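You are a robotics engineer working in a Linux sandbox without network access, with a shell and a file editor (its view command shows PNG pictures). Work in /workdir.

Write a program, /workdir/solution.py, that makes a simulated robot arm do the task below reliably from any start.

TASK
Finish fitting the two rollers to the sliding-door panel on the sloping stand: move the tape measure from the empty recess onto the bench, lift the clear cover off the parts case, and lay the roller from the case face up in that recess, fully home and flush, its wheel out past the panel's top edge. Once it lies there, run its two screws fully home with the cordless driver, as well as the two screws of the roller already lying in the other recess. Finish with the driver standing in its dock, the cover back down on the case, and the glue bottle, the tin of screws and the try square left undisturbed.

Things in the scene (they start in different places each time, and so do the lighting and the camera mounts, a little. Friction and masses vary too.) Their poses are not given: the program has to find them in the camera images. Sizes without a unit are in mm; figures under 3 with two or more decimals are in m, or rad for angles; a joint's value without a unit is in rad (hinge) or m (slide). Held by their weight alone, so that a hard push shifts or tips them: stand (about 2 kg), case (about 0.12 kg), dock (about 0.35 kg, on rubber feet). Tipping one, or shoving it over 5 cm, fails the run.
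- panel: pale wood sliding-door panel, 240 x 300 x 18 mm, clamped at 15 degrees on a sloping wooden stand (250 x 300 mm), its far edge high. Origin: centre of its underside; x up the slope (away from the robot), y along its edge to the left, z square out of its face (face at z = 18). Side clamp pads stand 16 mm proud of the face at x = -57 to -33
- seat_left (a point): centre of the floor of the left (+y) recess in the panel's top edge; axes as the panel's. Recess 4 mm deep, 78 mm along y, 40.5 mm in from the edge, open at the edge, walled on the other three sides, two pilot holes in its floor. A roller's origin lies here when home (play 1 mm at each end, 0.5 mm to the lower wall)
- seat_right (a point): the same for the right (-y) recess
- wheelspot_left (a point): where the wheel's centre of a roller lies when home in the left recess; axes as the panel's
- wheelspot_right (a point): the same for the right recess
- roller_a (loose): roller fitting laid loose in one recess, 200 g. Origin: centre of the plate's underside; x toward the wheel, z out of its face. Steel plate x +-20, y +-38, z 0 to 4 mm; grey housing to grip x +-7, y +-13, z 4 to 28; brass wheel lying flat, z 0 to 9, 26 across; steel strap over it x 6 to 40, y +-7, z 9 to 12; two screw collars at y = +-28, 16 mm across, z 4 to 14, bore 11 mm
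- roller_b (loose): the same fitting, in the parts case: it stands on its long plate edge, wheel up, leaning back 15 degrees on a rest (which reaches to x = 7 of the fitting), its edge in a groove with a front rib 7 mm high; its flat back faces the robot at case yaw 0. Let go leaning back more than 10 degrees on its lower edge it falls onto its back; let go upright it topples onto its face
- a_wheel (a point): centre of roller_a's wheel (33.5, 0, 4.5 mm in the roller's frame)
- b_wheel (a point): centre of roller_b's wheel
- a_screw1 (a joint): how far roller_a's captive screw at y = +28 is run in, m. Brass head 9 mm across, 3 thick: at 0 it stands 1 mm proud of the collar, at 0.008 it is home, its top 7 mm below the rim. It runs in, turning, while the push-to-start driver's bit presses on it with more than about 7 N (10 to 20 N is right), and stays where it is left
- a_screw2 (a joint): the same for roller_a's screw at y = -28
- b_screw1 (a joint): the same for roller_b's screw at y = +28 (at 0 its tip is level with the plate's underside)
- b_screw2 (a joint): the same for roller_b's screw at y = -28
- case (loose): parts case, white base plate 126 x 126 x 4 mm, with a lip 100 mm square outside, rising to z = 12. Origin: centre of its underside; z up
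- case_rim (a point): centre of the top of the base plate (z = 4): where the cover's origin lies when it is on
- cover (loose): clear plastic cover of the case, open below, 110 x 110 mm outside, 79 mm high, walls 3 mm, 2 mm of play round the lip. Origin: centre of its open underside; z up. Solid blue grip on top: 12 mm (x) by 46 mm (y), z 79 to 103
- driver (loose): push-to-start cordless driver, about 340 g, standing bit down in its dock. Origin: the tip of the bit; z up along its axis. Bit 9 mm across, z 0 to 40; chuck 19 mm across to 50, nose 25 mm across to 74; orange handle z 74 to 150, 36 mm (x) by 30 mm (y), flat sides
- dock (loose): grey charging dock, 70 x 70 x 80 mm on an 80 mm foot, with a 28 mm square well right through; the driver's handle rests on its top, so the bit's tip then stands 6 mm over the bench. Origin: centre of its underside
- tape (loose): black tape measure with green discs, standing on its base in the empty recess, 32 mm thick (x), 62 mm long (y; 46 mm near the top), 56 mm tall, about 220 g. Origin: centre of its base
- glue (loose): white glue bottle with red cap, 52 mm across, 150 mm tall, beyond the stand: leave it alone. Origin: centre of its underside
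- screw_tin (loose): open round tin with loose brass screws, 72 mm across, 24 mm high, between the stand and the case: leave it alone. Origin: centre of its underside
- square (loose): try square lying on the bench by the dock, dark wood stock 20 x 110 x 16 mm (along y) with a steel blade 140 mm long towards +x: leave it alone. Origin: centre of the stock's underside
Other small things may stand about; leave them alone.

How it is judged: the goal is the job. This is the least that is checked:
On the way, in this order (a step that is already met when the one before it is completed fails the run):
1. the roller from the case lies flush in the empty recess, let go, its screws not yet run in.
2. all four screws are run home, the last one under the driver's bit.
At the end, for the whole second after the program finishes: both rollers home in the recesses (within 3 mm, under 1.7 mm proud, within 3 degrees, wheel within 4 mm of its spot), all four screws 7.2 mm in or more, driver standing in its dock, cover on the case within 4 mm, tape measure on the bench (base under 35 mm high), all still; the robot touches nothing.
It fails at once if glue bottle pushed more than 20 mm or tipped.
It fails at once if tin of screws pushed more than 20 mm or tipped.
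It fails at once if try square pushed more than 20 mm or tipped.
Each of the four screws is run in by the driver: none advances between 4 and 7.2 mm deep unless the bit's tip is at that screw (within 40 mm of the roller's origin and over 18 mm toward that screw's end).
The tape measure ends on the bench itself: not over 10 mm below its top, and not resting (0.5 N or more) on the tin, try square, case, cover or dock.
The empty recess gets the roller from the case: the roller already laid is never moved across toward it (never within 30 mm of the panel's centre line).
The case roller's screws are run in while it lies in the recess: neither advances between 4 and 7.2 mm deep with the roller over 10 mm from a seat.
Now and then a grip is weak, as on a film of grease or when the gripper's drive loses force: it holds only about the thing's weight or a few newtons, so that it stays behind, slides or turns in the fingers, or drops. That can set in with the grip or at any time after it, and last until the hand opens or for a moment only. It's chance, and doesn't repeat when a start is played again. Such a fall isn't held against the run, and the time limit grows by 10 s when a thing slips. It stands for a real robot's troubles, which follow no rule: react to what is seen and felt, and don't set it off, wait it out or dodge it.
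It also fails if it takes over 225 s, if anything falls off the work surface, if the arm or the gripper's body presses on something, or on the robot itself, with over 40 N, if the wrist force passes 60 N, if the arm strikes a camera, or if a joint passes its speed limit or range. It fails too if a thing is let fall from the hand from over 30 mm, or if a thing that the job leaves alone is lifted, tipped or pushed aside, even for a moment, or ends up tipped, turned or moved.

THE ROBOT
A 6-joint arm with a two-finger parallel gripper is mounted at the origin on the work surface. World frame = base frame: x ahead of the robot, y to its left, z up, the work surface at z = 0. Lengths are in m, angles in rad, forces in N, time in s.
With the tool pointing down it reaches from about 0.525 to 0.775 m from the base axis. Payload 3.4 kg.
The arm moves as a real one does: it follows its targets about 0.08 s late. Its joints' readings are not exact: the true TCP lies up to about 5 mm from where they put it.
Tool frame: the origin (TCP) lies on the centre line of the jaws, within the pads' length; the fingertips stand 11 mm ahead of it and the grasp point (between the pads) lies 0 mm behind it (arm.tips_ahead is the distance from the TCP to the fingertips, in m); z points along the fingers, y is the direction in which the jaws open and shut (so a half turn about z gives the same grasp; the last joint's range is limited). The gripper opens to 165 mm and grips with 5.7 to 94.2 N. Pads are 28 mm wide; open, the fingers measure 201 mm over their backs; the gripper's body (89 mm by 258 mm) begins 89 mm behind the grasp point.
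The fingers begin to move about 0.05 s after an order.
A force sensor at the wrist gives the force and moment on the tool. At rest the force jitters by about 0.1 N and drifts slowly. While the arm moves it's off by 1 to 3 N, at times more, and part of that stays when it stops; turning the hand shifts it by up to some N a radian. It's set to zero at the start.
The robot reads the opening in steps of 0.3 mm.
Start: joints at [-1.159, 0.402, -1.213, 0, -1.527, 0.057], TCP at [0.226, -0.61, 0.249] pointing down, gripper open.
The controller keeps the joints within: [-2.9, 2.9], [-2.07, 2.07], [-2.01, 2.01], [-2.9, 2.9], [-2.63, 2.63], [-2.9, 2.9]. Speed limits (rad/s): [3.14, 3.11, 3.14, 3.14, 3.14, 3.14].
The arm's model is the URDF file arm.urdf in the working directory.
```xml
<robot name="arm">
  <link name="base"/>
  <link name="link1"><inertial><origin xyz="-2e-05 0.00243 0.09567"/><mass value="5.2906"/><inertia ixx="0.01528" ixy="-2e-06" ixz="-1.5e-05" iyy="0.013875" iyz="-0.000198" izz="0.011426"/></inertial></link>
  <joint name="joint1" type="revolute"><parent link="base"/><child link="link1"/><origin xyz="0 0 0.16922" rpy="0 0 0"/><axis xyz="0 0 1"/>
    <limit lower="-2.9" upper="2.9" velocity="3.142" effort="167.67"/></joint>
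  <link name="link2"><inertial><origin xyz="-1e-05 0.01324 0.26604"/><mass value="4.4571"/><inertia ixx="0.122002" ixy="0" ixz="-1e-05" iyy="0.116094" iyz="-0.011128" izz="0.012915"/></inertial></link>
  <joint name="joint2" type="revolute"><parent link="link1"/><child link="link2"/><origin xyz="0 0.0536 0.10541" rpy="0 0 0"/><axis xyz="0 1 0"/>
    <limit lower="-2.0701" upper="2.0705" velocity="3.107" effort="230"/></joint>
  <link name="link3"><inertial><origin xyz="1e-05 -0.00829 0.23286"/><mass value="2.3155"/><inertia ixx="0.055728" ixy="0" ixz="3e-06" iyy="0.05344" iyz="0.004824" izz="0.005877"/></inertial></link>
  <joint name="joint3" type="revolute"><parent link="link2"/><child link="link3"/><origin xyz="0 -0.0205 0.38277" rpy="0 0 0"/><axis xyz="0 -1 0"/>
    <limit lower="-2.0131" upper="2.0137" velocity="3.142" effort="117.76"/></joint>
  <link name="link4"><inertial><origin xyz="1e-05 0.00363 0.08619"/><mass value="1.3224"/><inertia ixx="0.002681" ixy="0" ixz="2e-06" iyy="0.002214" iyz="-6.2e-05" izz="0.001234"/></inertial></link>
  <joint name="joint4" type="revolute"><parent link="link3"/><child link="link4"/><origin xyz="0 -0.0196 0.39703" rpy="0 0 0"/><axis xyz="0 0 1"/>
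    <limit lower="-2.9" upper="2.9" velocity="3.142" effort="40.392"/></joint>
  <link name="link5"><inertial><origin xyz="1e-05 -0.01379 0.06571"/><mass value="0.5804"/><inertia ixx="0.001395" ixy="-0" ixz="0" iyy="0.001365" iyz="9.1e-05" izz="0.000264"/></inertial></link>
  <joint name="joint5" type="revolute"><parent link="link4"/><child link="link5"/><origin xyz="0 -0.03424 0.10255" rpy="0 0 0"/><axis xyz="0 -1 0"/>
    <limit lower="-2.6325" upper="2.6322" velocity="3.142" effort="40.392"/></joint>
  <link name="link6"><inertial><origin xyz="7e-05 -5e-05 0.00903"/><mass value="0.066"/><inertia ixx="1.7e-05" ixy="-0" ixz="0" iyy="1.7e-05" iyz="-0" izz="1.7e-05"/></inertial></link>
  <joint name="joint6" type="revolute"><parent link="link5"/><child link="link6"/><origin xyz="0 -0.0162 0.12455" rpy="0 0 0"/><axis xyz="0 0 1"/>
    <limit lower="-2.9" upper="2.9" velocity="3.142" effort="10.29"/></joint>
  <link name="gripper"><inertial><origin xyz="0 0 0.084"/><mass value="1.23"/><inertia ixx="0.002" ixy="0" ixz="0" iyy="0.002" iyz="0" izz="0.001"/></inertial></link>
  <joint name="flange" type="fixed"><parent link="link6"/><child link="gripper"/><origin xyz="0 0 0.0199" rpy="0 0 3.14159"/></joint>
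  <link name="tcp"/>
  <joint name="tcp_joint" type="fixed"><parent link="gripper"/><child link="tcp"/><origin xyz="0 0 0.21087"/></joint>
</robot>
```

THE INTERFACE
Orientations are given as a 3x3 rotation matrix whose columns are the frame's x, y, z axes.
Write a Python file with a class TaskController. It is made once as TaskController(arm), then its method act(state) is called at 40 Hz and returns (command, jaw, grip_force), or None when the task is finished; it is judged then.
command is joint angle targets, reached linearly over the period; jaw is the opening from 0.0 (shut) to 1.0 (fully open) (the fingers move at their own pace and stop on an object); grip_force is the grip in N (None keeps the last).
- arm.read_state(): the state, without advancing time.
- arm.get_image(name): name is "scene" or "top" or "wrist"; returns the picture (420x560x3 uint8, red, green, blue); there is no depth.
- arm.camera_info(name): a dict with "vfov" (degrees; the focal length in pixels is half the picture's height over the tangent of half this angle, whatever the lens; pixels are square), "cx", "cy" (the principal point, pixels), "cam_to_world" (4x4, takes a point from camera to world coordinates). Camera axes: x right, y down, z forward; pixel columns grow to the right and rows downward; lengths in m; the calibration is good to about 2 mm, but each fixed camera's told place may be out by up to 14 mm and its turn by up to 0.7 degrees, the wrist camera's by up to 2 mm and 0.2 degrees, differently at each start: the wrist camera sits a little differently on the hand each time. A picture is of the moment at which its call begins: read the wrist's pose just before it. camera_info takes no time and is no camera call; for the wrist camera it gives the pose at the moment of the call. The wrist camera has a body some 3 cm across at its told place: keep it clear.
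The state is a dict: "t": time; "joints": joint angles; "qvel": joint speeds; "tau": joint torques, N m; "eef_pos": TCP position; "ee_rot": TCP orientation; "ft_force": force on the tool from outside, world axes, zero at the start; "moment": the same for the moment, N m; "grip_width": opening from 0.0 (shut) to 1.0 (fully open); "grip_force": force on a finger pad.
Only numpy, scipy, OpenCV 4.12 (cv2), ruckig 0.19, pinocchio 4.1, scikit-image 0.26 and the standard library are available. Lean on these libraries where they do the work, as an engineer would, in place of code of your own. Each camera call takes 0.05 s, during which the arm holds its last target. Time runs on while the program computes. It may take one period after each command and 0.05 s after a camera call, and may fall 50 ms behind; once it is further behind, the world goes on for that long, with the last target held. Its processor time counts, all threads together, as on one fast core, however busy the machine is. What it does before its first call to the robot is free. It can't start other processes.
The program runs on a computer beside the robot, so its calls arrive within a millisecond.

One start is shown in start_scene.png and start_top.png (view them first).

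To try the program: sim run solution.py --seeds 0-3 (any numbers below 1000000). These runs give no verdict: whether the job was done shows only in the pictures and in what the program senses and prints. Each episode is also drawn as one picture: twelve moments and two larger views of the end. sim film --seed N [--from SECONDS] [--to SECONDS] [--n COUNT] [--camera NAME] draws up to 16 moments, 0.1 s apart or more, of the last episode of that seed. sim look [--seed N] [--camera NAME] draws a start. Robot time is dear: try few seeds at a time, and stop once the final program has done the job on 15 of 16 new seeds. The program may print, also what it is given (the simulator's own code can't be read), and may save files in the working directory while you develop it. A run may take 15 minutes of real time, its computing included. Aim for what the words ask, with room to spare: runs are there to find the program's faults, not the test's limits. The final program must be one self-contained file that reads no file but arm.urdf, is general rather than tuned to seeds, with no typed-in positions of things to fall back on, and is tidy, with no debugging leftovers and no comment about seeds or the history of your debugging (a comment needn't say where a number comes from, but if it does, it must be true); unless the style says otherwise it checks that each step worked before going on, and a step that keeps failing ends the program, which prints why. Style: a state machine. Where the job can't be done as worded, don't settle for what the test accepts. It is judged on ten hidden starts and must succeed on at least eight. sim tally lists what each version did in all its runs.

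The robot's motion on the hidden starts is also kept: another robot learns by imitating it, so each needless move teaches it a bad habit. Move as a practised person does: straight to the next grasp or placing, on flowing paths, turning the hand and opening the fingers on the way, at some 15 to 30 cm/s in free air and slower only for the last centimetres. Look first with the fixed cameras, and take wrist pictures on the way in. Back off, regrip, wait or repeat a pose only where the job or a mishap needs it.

View /workdir/start_scene.png

View /workdir/start_top.png

```bash
cd /workdir; ls -la; cat arm.urdf | head -5; sim --help; sim run --help; sim film --help; sim look --help; nproc; free -g; python3 -V
```

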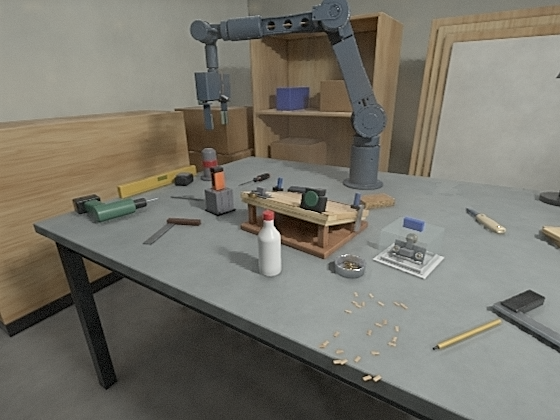

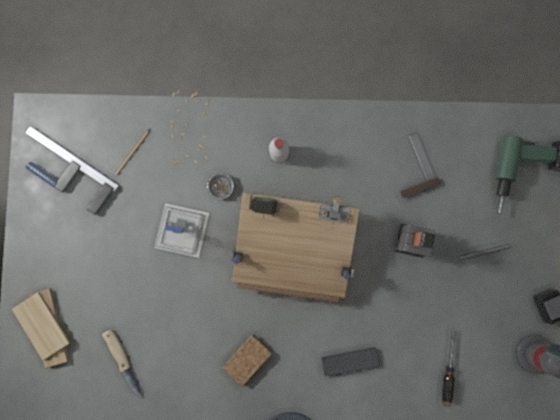

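```text
total 640
drwxr-xr-x  3 agent agent   4096 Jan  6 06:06 .
drwxr-xr-x 23 root  root    4096 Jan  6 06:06 ..
-rw-r--r--  1 agent agent   3043 Jan  1  1970 arm.urdf
drwxr-xr-x  2 agent agent   4096 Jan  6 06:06 pics
-rw-r--r--  1 agent agent 335519 Jan  1  1970 start_scene.png
-rw-r--r--  1 agent agent 300805 Jan  1  1970 start_top.png
<robot name="arm">
  <link name="base"/>
  <link name="link1"><inertial><origin xyz="-2e-05 0.00243 0.09567"/><mass value="5.2906"/><inertia ixx="0.01528" ixy="-2e-06" ixz="-1.5e-05" iyy="0.013875" iyz="-0.000198" izz="0.011426"/></inertial></link>
  <joint name="joint1" type="revolute"><parent link="base"/><child link="link1"/><origin xyz="0 0 0.16922" rpy="0 0 0"/><axis xyz="0 0 1"/>
    <limit lower="-2.9" upper="2.9" velocity="3.142" effort="167.67"/></joint>
usage: sim [-h] {run,look,film,tally} ...

positional arguments:
  {run,look,film,tally}

options:
  -h, --help            show this help message and exit
usage: sim run [-h] [--seeds SEEDS] [--film] program

positional arguments:
  program

options:
  -h, --help     show this help message and exit
  --seeds SEEDS
  --film
usage: sim film [-h] [--seed SEED] [--from START] [--to STOP] [--n N]
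                [--camera CAMERA]

options:
  -h, --help       show this help message and exit
  --seed SEED
  --from START
  --to STOP
  --n N
  --camera CAMERA
usage: sim look [-h] [--seed SEED] [--camera CAMERA]

options:
  -h, --help       show this help message and exit
  --seed SEED
  --camera CAMERA
4
               total        used        free      shared  buff/cache   available
Mem:               7           0           6           0           0           7
Swap:              0           0           0
Python 3.13.15
```

```bash
cd /workdir; mkdir -p d; cat > probe.py <<'E'
import numpy as np, cv2, pickle, time, os
class TaskController:
    def __init__(s, arm):
        s.arm=arm
    def act(s, st):
        a=s.arm
        print([x for x in dir(a) if not x.startswith('_')], a.tips_ahead)
        print(st)
        o={}
        for n in ('scene','top','wrist'):
            o[n]=(a.get_image(n),a.camera_info(n)); print(n,o[n][1])
        k=len([f for f in os.listdir('d') if f.startswith('p')])
        pickle.dump(o,open('d/p%d.pkl'%k,'wb'))
        return None
E
time sim run probe.py --seeds 0; for s in 1 2 3 4 5 6; do sim look --seed $s --camera top; done; sim look --seed 0 --camera wrist; ls pics d
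```

```text
seed 0: ran (1.45 s)
  peaks (forces smoothed over 0.04 s; joint_speed as a share of its limit): {'wrist_N': 0.03, 'joint_speed': 0.0}
  printed:
    ['MotionError', 'camera_info', 'get_image', 'read_state', 'tips_ahead'] 0.011
    {'t': 0.0, 'joints': array([-1.15910301e+00,  4.02942616e-01, -1.21367917e+00,  9.56746279e-05,
           -1.52670078e+00,  5.68924619e-02]), 'qvel': array([ 0.00015685, -0.00048406, -0.00104898, -0.00051222, -0.00172068,
           -0.0004874 ]), 'tau': array([ 3.29169095e-03, -3.31172967e+01,  2.06337041e+01, -8.88505800e-01,
            2.04317240e-03,  2.79721334e-03]), 'eef_pos': array([ 0.22569659, -0.60911483,  0.24853462]), 'ee_rot': array([[ 3.47399077e-01, -9.37717183e-01, -6.04647472e-04],
           [-9.37715777e-01, -3.47399604e-01,  1.62361226e-03],
           [-1.73254341e-03,  2.94607297e-06, -9.99998499e-01]]), 'ft_force': array([0., 0., 0.]), 'moment': array([-6.39075178e-05, -8.99199192e-04,  5.43934943e-04]), 'grip_force': 0.0, 'grip_width': 0.9995159728944821}
    scene {'vfov': 66.68475035805136, 'cx': 277.99118224787117, 'cy': 211.7952766569145, 'cam_to_world': array([[-0.53294127,  0.33417584, -0.77736743,  1.30891852],
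           [ 0.84602797,  0.2261908 , -0.48277778,  0.42287215],
           [ 0.01450069, -0.91496679, -0.40326852,  0.43726086],
           [ 0.        ,  0.        ,  0.        ,  1.        ]])}
    top {'vfov': 46.13099890814619, 'cx': 288.54811565461824, 'cy': 201.41780203081876, 'cam_to_world': array([[-1.30281572e-02, -9.94368978e-01,  1.05169400e-01,
             5.31871108e-01],
           [-9.99914664e-01,  1.28543965e-02, -2.32988173e-03,
             1.37238987e-03],
           [ 9.64872951e-04, -1.05190779e-01, -9.94451592e-01,
             1.36487764e+00],
           [ 0.00000000e+00,  0.00000000e+00,  0.00000000e+00,
             1.00000000e+00]])}
    wrist {'vfov': 49.988874968689615, 'cx': 274.6074300274599, 'cy': 214.59936935293857, 'cam_to_world': array([[-9.37448261e-01, -3.35886314e-01, -9.14939492e-02,
             2.46554725e-01],
           [-3.48124622e-01,  9.04551812e-01,  2.46161060e-01,
            -6.92266111e-01],
           [ 7.88862109e-05,  2.62614554e-01, -9.64900819e-01,
             4.40291158e-01],
           [ 0.00000000e+00,  0.00000000e+00,  0.00000000e+00,
             1.00000000e+00]])}
1 run
picture: /workdir/pics/look_1.png
picture: /workdir/pics/look_2.png
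picture: /workdir/pics/look_3.png
picture: /workdir/pics/look_4.png
picture: /workdir/pics/look_5.png
picture: /workdir/pics/look_6.png
picture: /workdir/pics/look_7.png
d:
p0.pkl

pics:
look_1.png
look_2.png
look_3.png
look_4.png
look_5.png
look_6.png
look_7.png

real	0m14.837s
user	0m0.083s
sys	0m0.027s
```

```bash
cd /workdir; python3 -c "
import cv2,numpy as np
I=[cv2.imread(f'pics/look_{i}.png') for i in range(1,7)]
print(I[0].shape)
cv2.imwrite('m.png',np.vstack([np.hstack(I[:3]),np.hstack(I[3:])]))
a=cv2.imread('start_top.png')[100:340,130:470];b=cv2.imread('start_scene.png')[140:300,130:470]
cv2.imwrite('m2.png',cv2.resize(np.vstack([a,b]),None,fx=4,fy=4,interpolation=cv2.INTER_CUBIC))
"
```

View /workdir/m.png

View /workdir/m2.png

View /workdir/pics/look_7.png

```text
(420, 560, 3)
```

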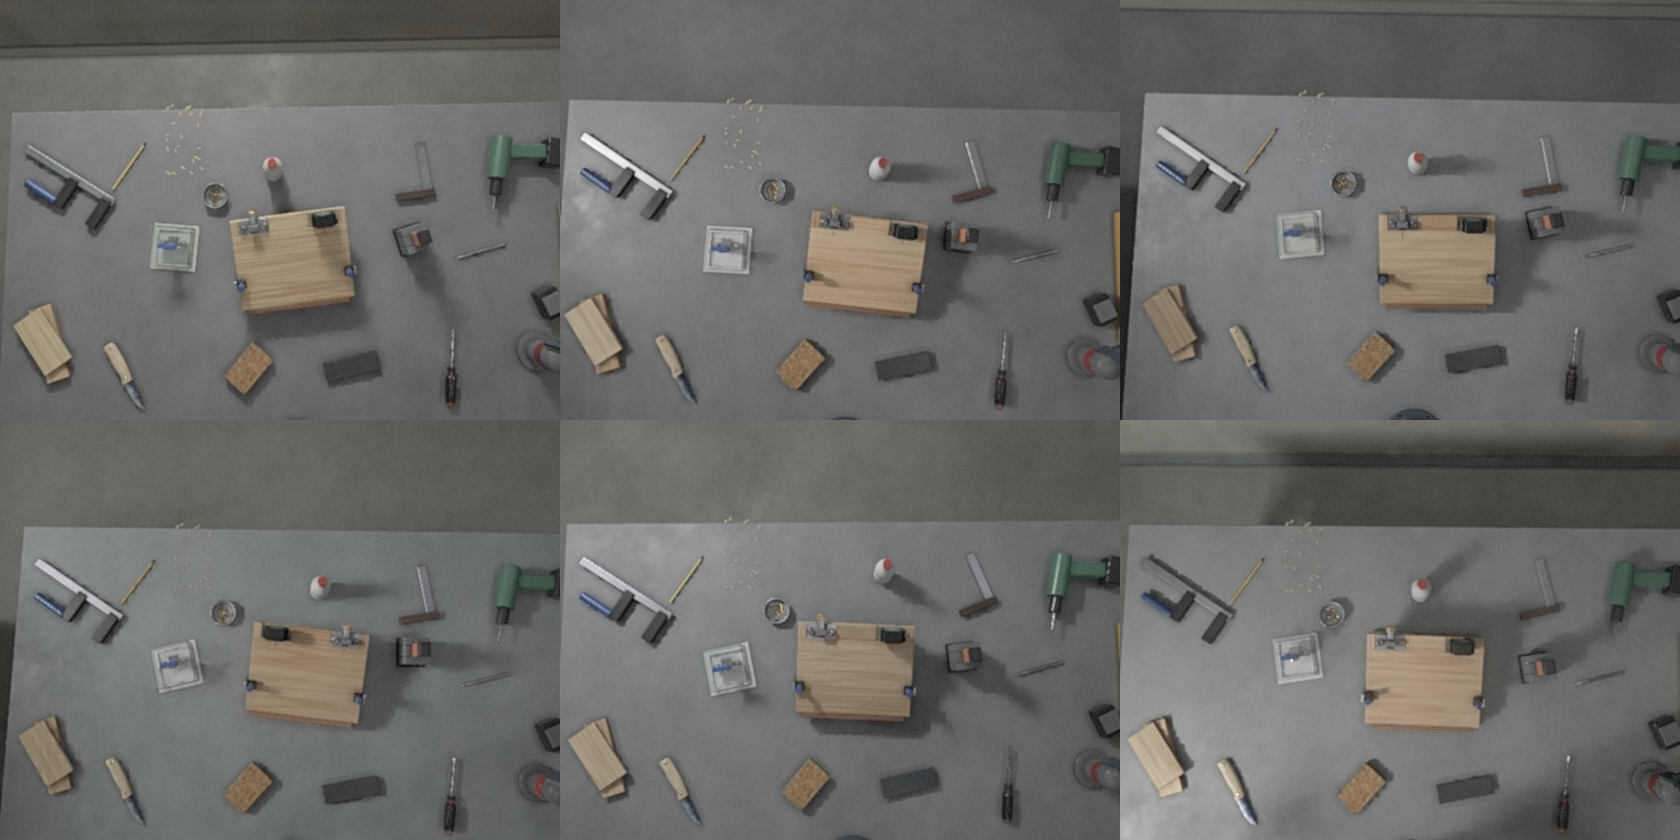

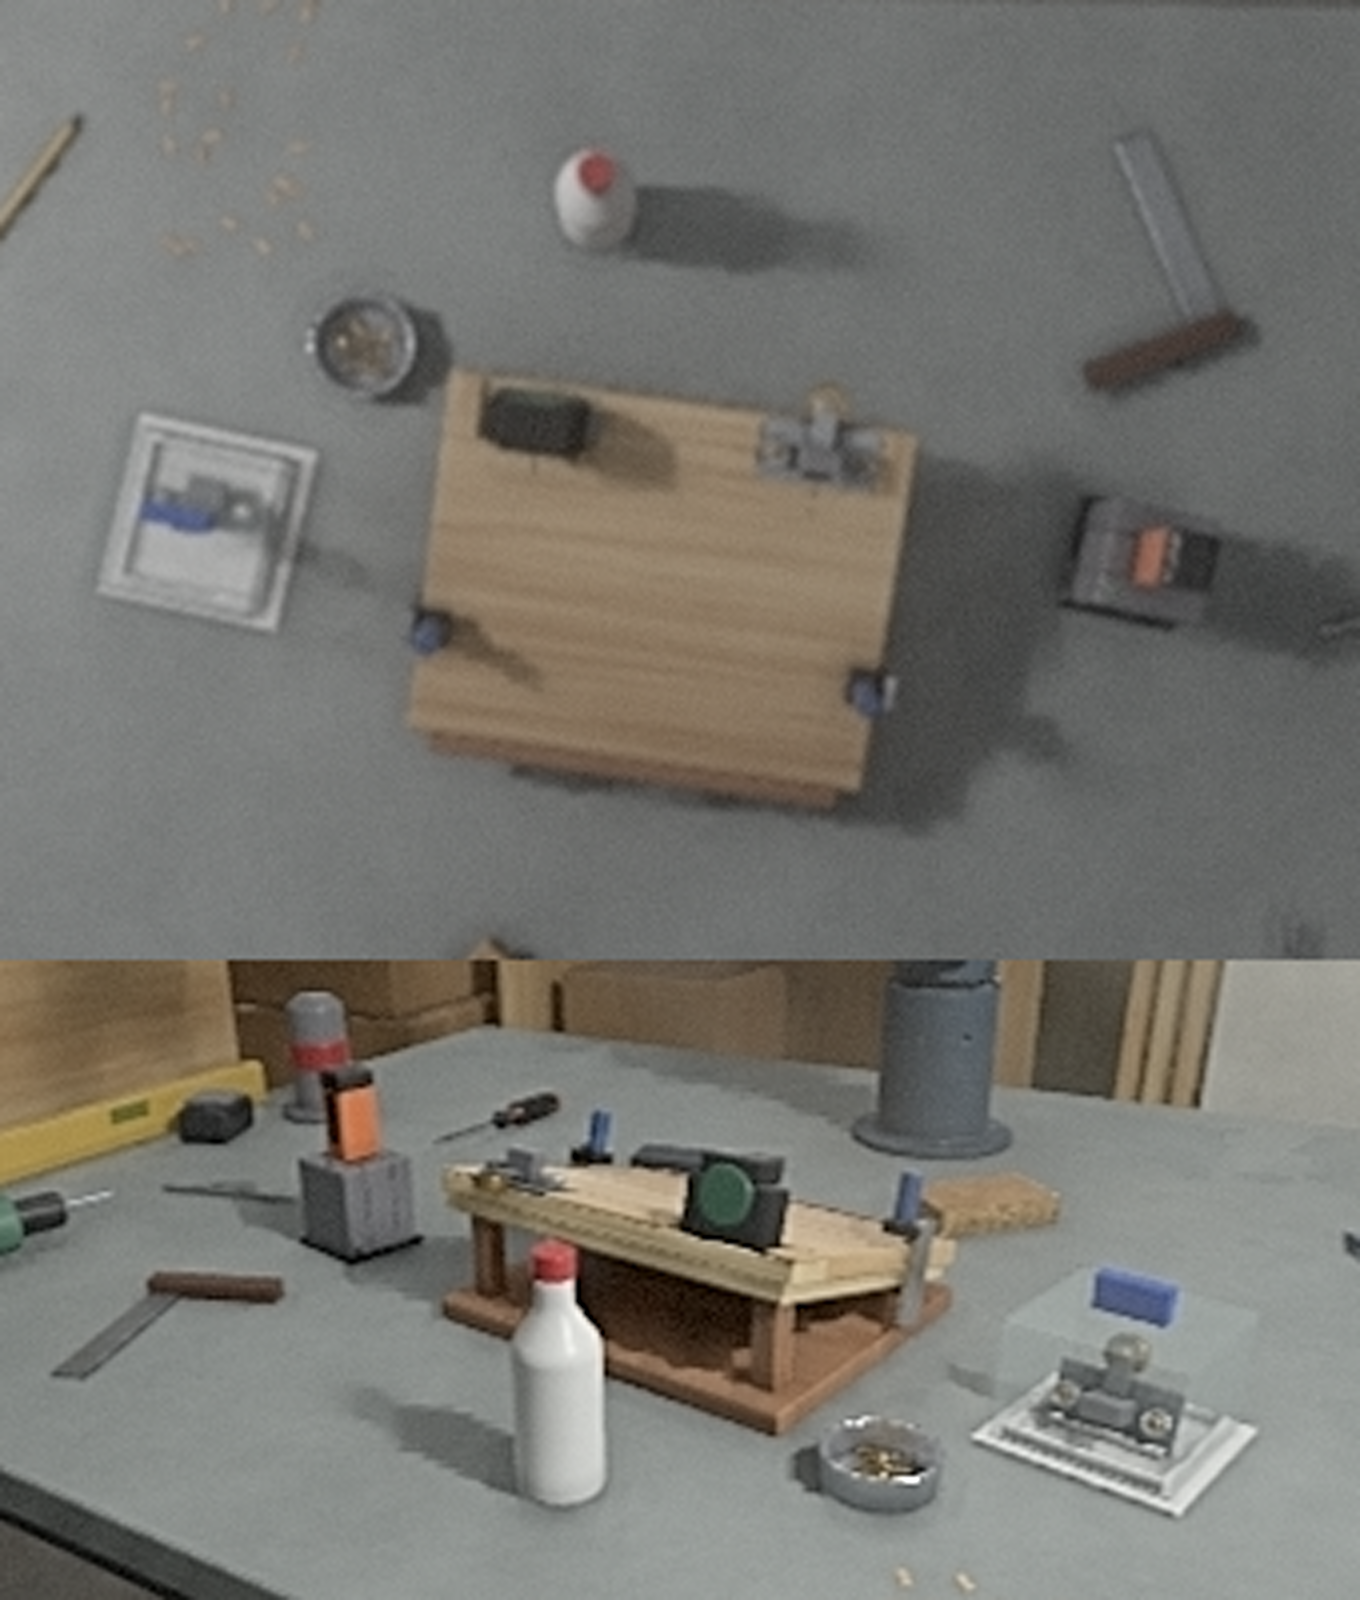

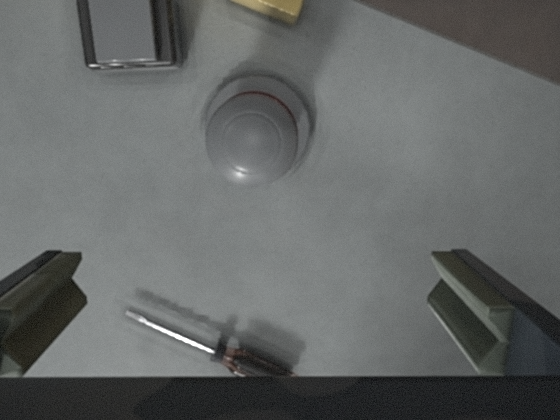

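```bash
cd /workdir; cat > t.py <<'E'
import pickle,numpy as np,cv2
o=pickle.load(open('d/p0.pkl','rb'))
cv2.imwrite('m.png',cv2.resize(np.hstack([o['top'][0],o['scene'][0]])[:,:,::-1],None,fx=1.5,fy=1.5))
def ray(n,u,v):
    c=o[n][1];f=210/np.tan(np.radians(c['vfov']/2));T=c['cam_to_world']
    return T[:3,3],T[:3,:3]@np.array([(u-c['cx'])/f,(v-c['cy'])/f,1])
def tri(a,b):
    p,d=ray('top',130+a[0]/4-.5,100+a[1]/4-.5);q,e=ray('scene',130+b[0]/4-.5,140+(b[1]-960)/4-.5)
    t=np.linalg.lstsq(np.c_[d,-e],q-p,rcond=None)[0];return (p+t[0]*d).round(3),(q+t[1]*e).round(3)
print(np.abs(o['top'][0][:,:,::-1].astype(int)-cv2.imread('start_top.png')).mean())
print('panel TL',tri((452,370),(790,1265)));print('TR',tri((917,435),(445,1167)))
print('grip',tri((170,515),(1135,1275)));print('drv',tri((1195,560),(350,1070)));print('tape',tri((530,420),(740,1155)))
E
python3 t.py
```

View /workdir/m.png

```text
16.284030612244898
panel TL (array([0.688, 0.115, 0.127]), array([0.669, 0.161, 0.128]))
TR (array([ 0.644, -0.179,  0.12 ]), array([ 0.615, -0.139,  0.111]))
grip (array([0.599, 0.292, 0.127]), array([0.589, 0.336, 0.137]))
drv (array([ 0.562, -0.344,  0.15 ]), array([ 0.531, -0.306,  0.138]))
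tape (array([0.651, 0.063, 0.174]), array([0.631, 0.106, 0.175]))
```

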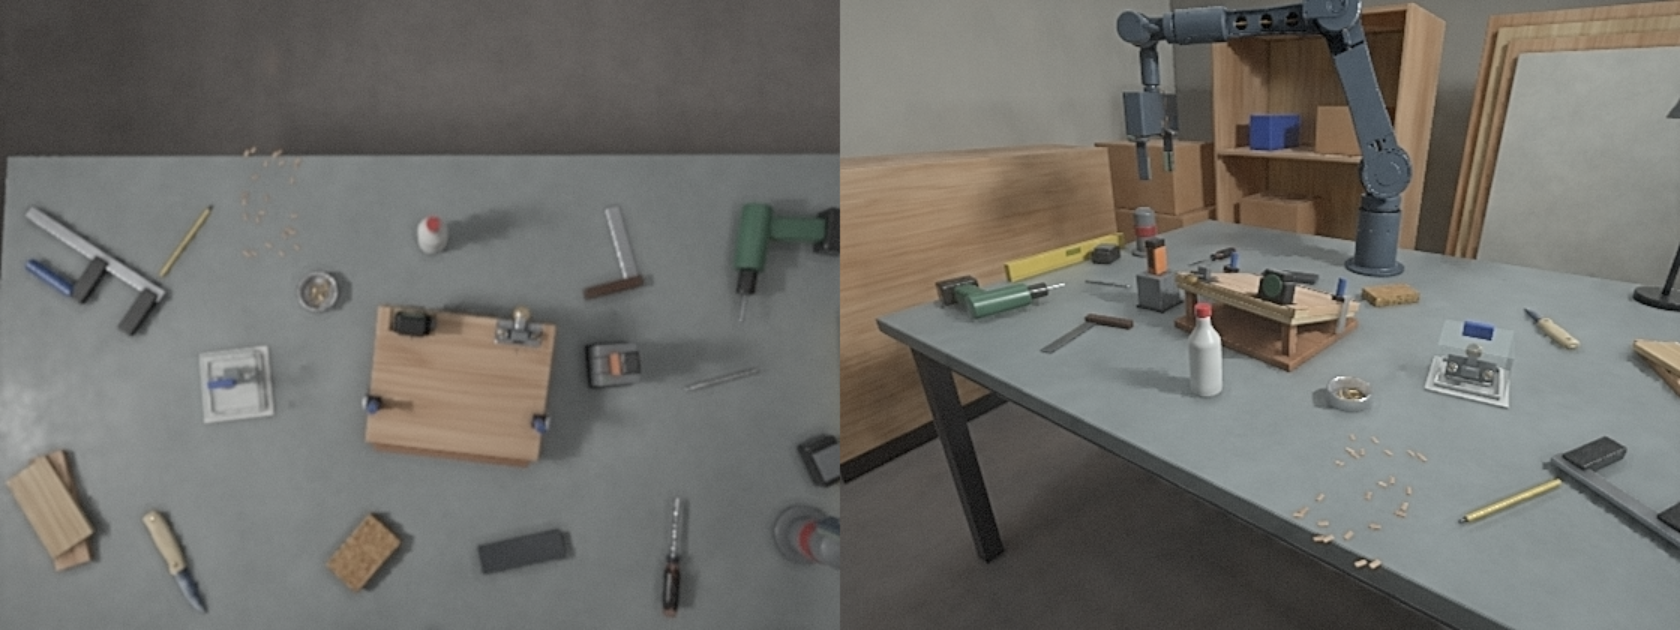

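```bash
cd /workdir; mkdir -p src; cat > src/a_motion.py <<'E'
import os

import cv2
import numpy as np
import pinocchio as pin
from scipy import ndimage
from scipy.spatial.transform import Rotation

cv2.setNumThreads(1)

MM = 1e-3
DEG = np.pi / 180
PERIOD = 0.025
JAW_SPAN = 165 * MM
JOINT_RANGE = np.array([2.9, 2.07, 2.01, 2.9, 2.63, 2.9])
JOINT_SPEED = 2.2
EX, EY, EZ = np.eye(3)
DOWN = np.diag([1.0, -1.0, -1.0])


class Failure(Exception):
    """The job cannot go on."""


# ---------------------------------------------------------------- geometry

def rot(vector):
    return pin.exp3(np.asarray(vector, float))


def frame(position=(0, 0, 0), rotation=np.eye(3)):
    T = np.eye(4)
    T[:3, :3], T[:3, 3] = rotation, position
    return T


def offset(x=0, y=0, z=0):
    """A translation, in mm."""
    return frame(np.array([x, y, z]) * MM)


def turn(axis, angle):
    return frame(rotation=rot(axis * angle))


def inverse(T):
    return frame(-T[:3, :3].T @ T[:3, 3], T[:3, :3].T)


def apply(T, points):
    return np.asarray(points) @ T[:3, :3].T + T[:3, 3]


def yaw_of(T):
    """Heading of a frame, taken from its y axis so that pitch does not matter."""
    return np.arctan2(-T[0, 1], T[1, 1])


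def wrap(angle):
    return (angle + np.pi) % (2 * np.pi) - np.pi


# ---------------------------------------------------------------- motion

def to_coords(T):
    """Hand pose as (x, y, z, tilt x, tilt y, spin), the spin unwound as joint 6 needs it."""
    axis = np.cross(-EZ, T[:3, 2])
    sine = np.linalg.norm(axis)
    tilt = axis * (np.arctan2(sine, -T[2, 2]) / max(sine, 1e-12))
    level = rot(-tilt) @ T[:3, :3]
    azimuth = np.arctan2(T[1, 3], T[0, 3])
    spin = azimuth + wrap(np.arctan2(level[1, 0], level[0, 0]) - azimuth)
    return np.r_[T[:3, 3], tilt[:2], spin]


def from_coords(c):
    return frame(c[:3], rot([c[3], c[4], 0]) @ rot(EZ * c[5]) @ DOWN)


class Kinematics:
    def __init__(self):
        self.model = pin.buildModelFromUrdf("arm.urdf")
        self.data = self.model.createData()
        self.tcp = self.model.getFrameId("tcp")

    def forward(self, q):
        pin.framesForwardKinematics(self.model, self.data, q)
        return self.data.oMf[self.tcp].homogeneous.copy()

    def solve(self, T, q):
        """Joint angles near q that give the hand pose T, or None if it is out of reach."""
        for _ in range(30):
            now = self.forward(q)
            error = np.r_[T[:3, 3] - now[:3, 3], pin.log3(T[:3, :3] @ now[:3, :3].T)]
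            if np.abs(error).max() < 2e-6:
                return q if (np.abs(q) < JOINT_RANGE - 0.02).all() and q[2] < -0.1 else None
            J = pin.computeFrameJacobian(self.model, self.data, q, self.tcp, pin.LOCAL_WORLD_ALIGNED)
            step = np.linalg.solve(J.T @ J + 1e-6 * np.eye(6), J.T @ error)
            q = q + step * min(1.0, 0.4 / np.abs(step).max())
        return None


class Path:
    """Straight legs between hand poses, overlapped in time so that the corners are rounded."""

    ACCELERATION = 0.9
    TURN_RATE = 1.5

    def __init__(self, start, poses, speeds):
        knots = np.array([start] + [to_coords(T) for T in poses])
        self.start, self.legs, self.duration = knots[0], [], 0.0
        last_ramp = 0.0
        for delta, speed in zip(np.diff(knots, axis=0), speeds):
            length, angle = np.linalg.norm(delta[:3]), np.linalg.norm(delta[3:] * [2, 2, 1])
            effort = max(length, 0.12 * angle, 1e-5) / self.ACCELERATION
            cruise = max(length / speed, angle / self.TURN_RATE, np.sqrt(effort), 0.1)
            ramp = min(cruise, max(effort / cruise, 0.25))
            begin = self.duration - min(ramp, last_ramp)
            self.legs.append((begin, cruise, ramp, delta))
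            self.duration, last_ramp = begin + cruise + ramp, ramp

    @staticmethod
    def _run_up(t, ramp):
        """Distance covered by time t when speeding up smoothly to unit speed."""
        u = min(max(t / ramp, 0.0), 1.0)
        return ramp * (u ** 3 - u ** 4 / 2) + max(t - ramp, 0.0)

    def at(self, t):
        return self.start + sum(
            delta * (self._run_up(t - begin, ramp) - self._run_up(t - begin - cruise, ramp)) / cruise
            for begin, cruise, ramp, delta in self.legs)
E
cat > t.py <<'E'
import pickle,numpy as np,cv2
o=pickle.load(open('d/p0.pkl','rb'))
def ray(n,u,v):
    c=o[n][1];f=210/np.tan(np.radians(c['vfov']/2));T=c['cam_to_world']
    return T[:3,3],T[:3,:3]@np.array([(u-c['cx'])/f,(v-c['cy'])/f,1])
def tri(a,b):
    p,d=ray('top',a[0]/1.5,a[1]/1.5);q,e=ray('scene',b[0]/1.5-560,b[1]/1.5)
    t=np.linalg.lstsq(np.c_[d,-e],q-p,rcond=None)[0];return (p+t[0]*d).round(3),(q+t[1]*e).round(3)
print('panel TL',tri((379,307),(1294,312)));print('TR',tri((556,324),(1176,273)))
print('grip',tri((220,383),(1478,324)));print('drv',tri((632,363),(1156,240)));print('tape',tri((412,320),(1277,271)))
E
python3 t.py
```

```text
panel TL (array([0.656, 0.089, 0.127]), array([0.656, 0.089, 0.127]))
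TR (array([ 0.623, -0.207,  0.131]), array([ 0.617, -0.2  ,  0.129]))
grip (array([0.532, 0.355, 0.126]), array([0.532, 0.355, 0.126]))
drv (array([ 0.556, -0.322,  0.167]), array([ 0.549, -0.314,  0.165]))
tape (array([0.629, 0.032, 0.18 ]), array([0.626, 0.038, 0.18 ]))
```

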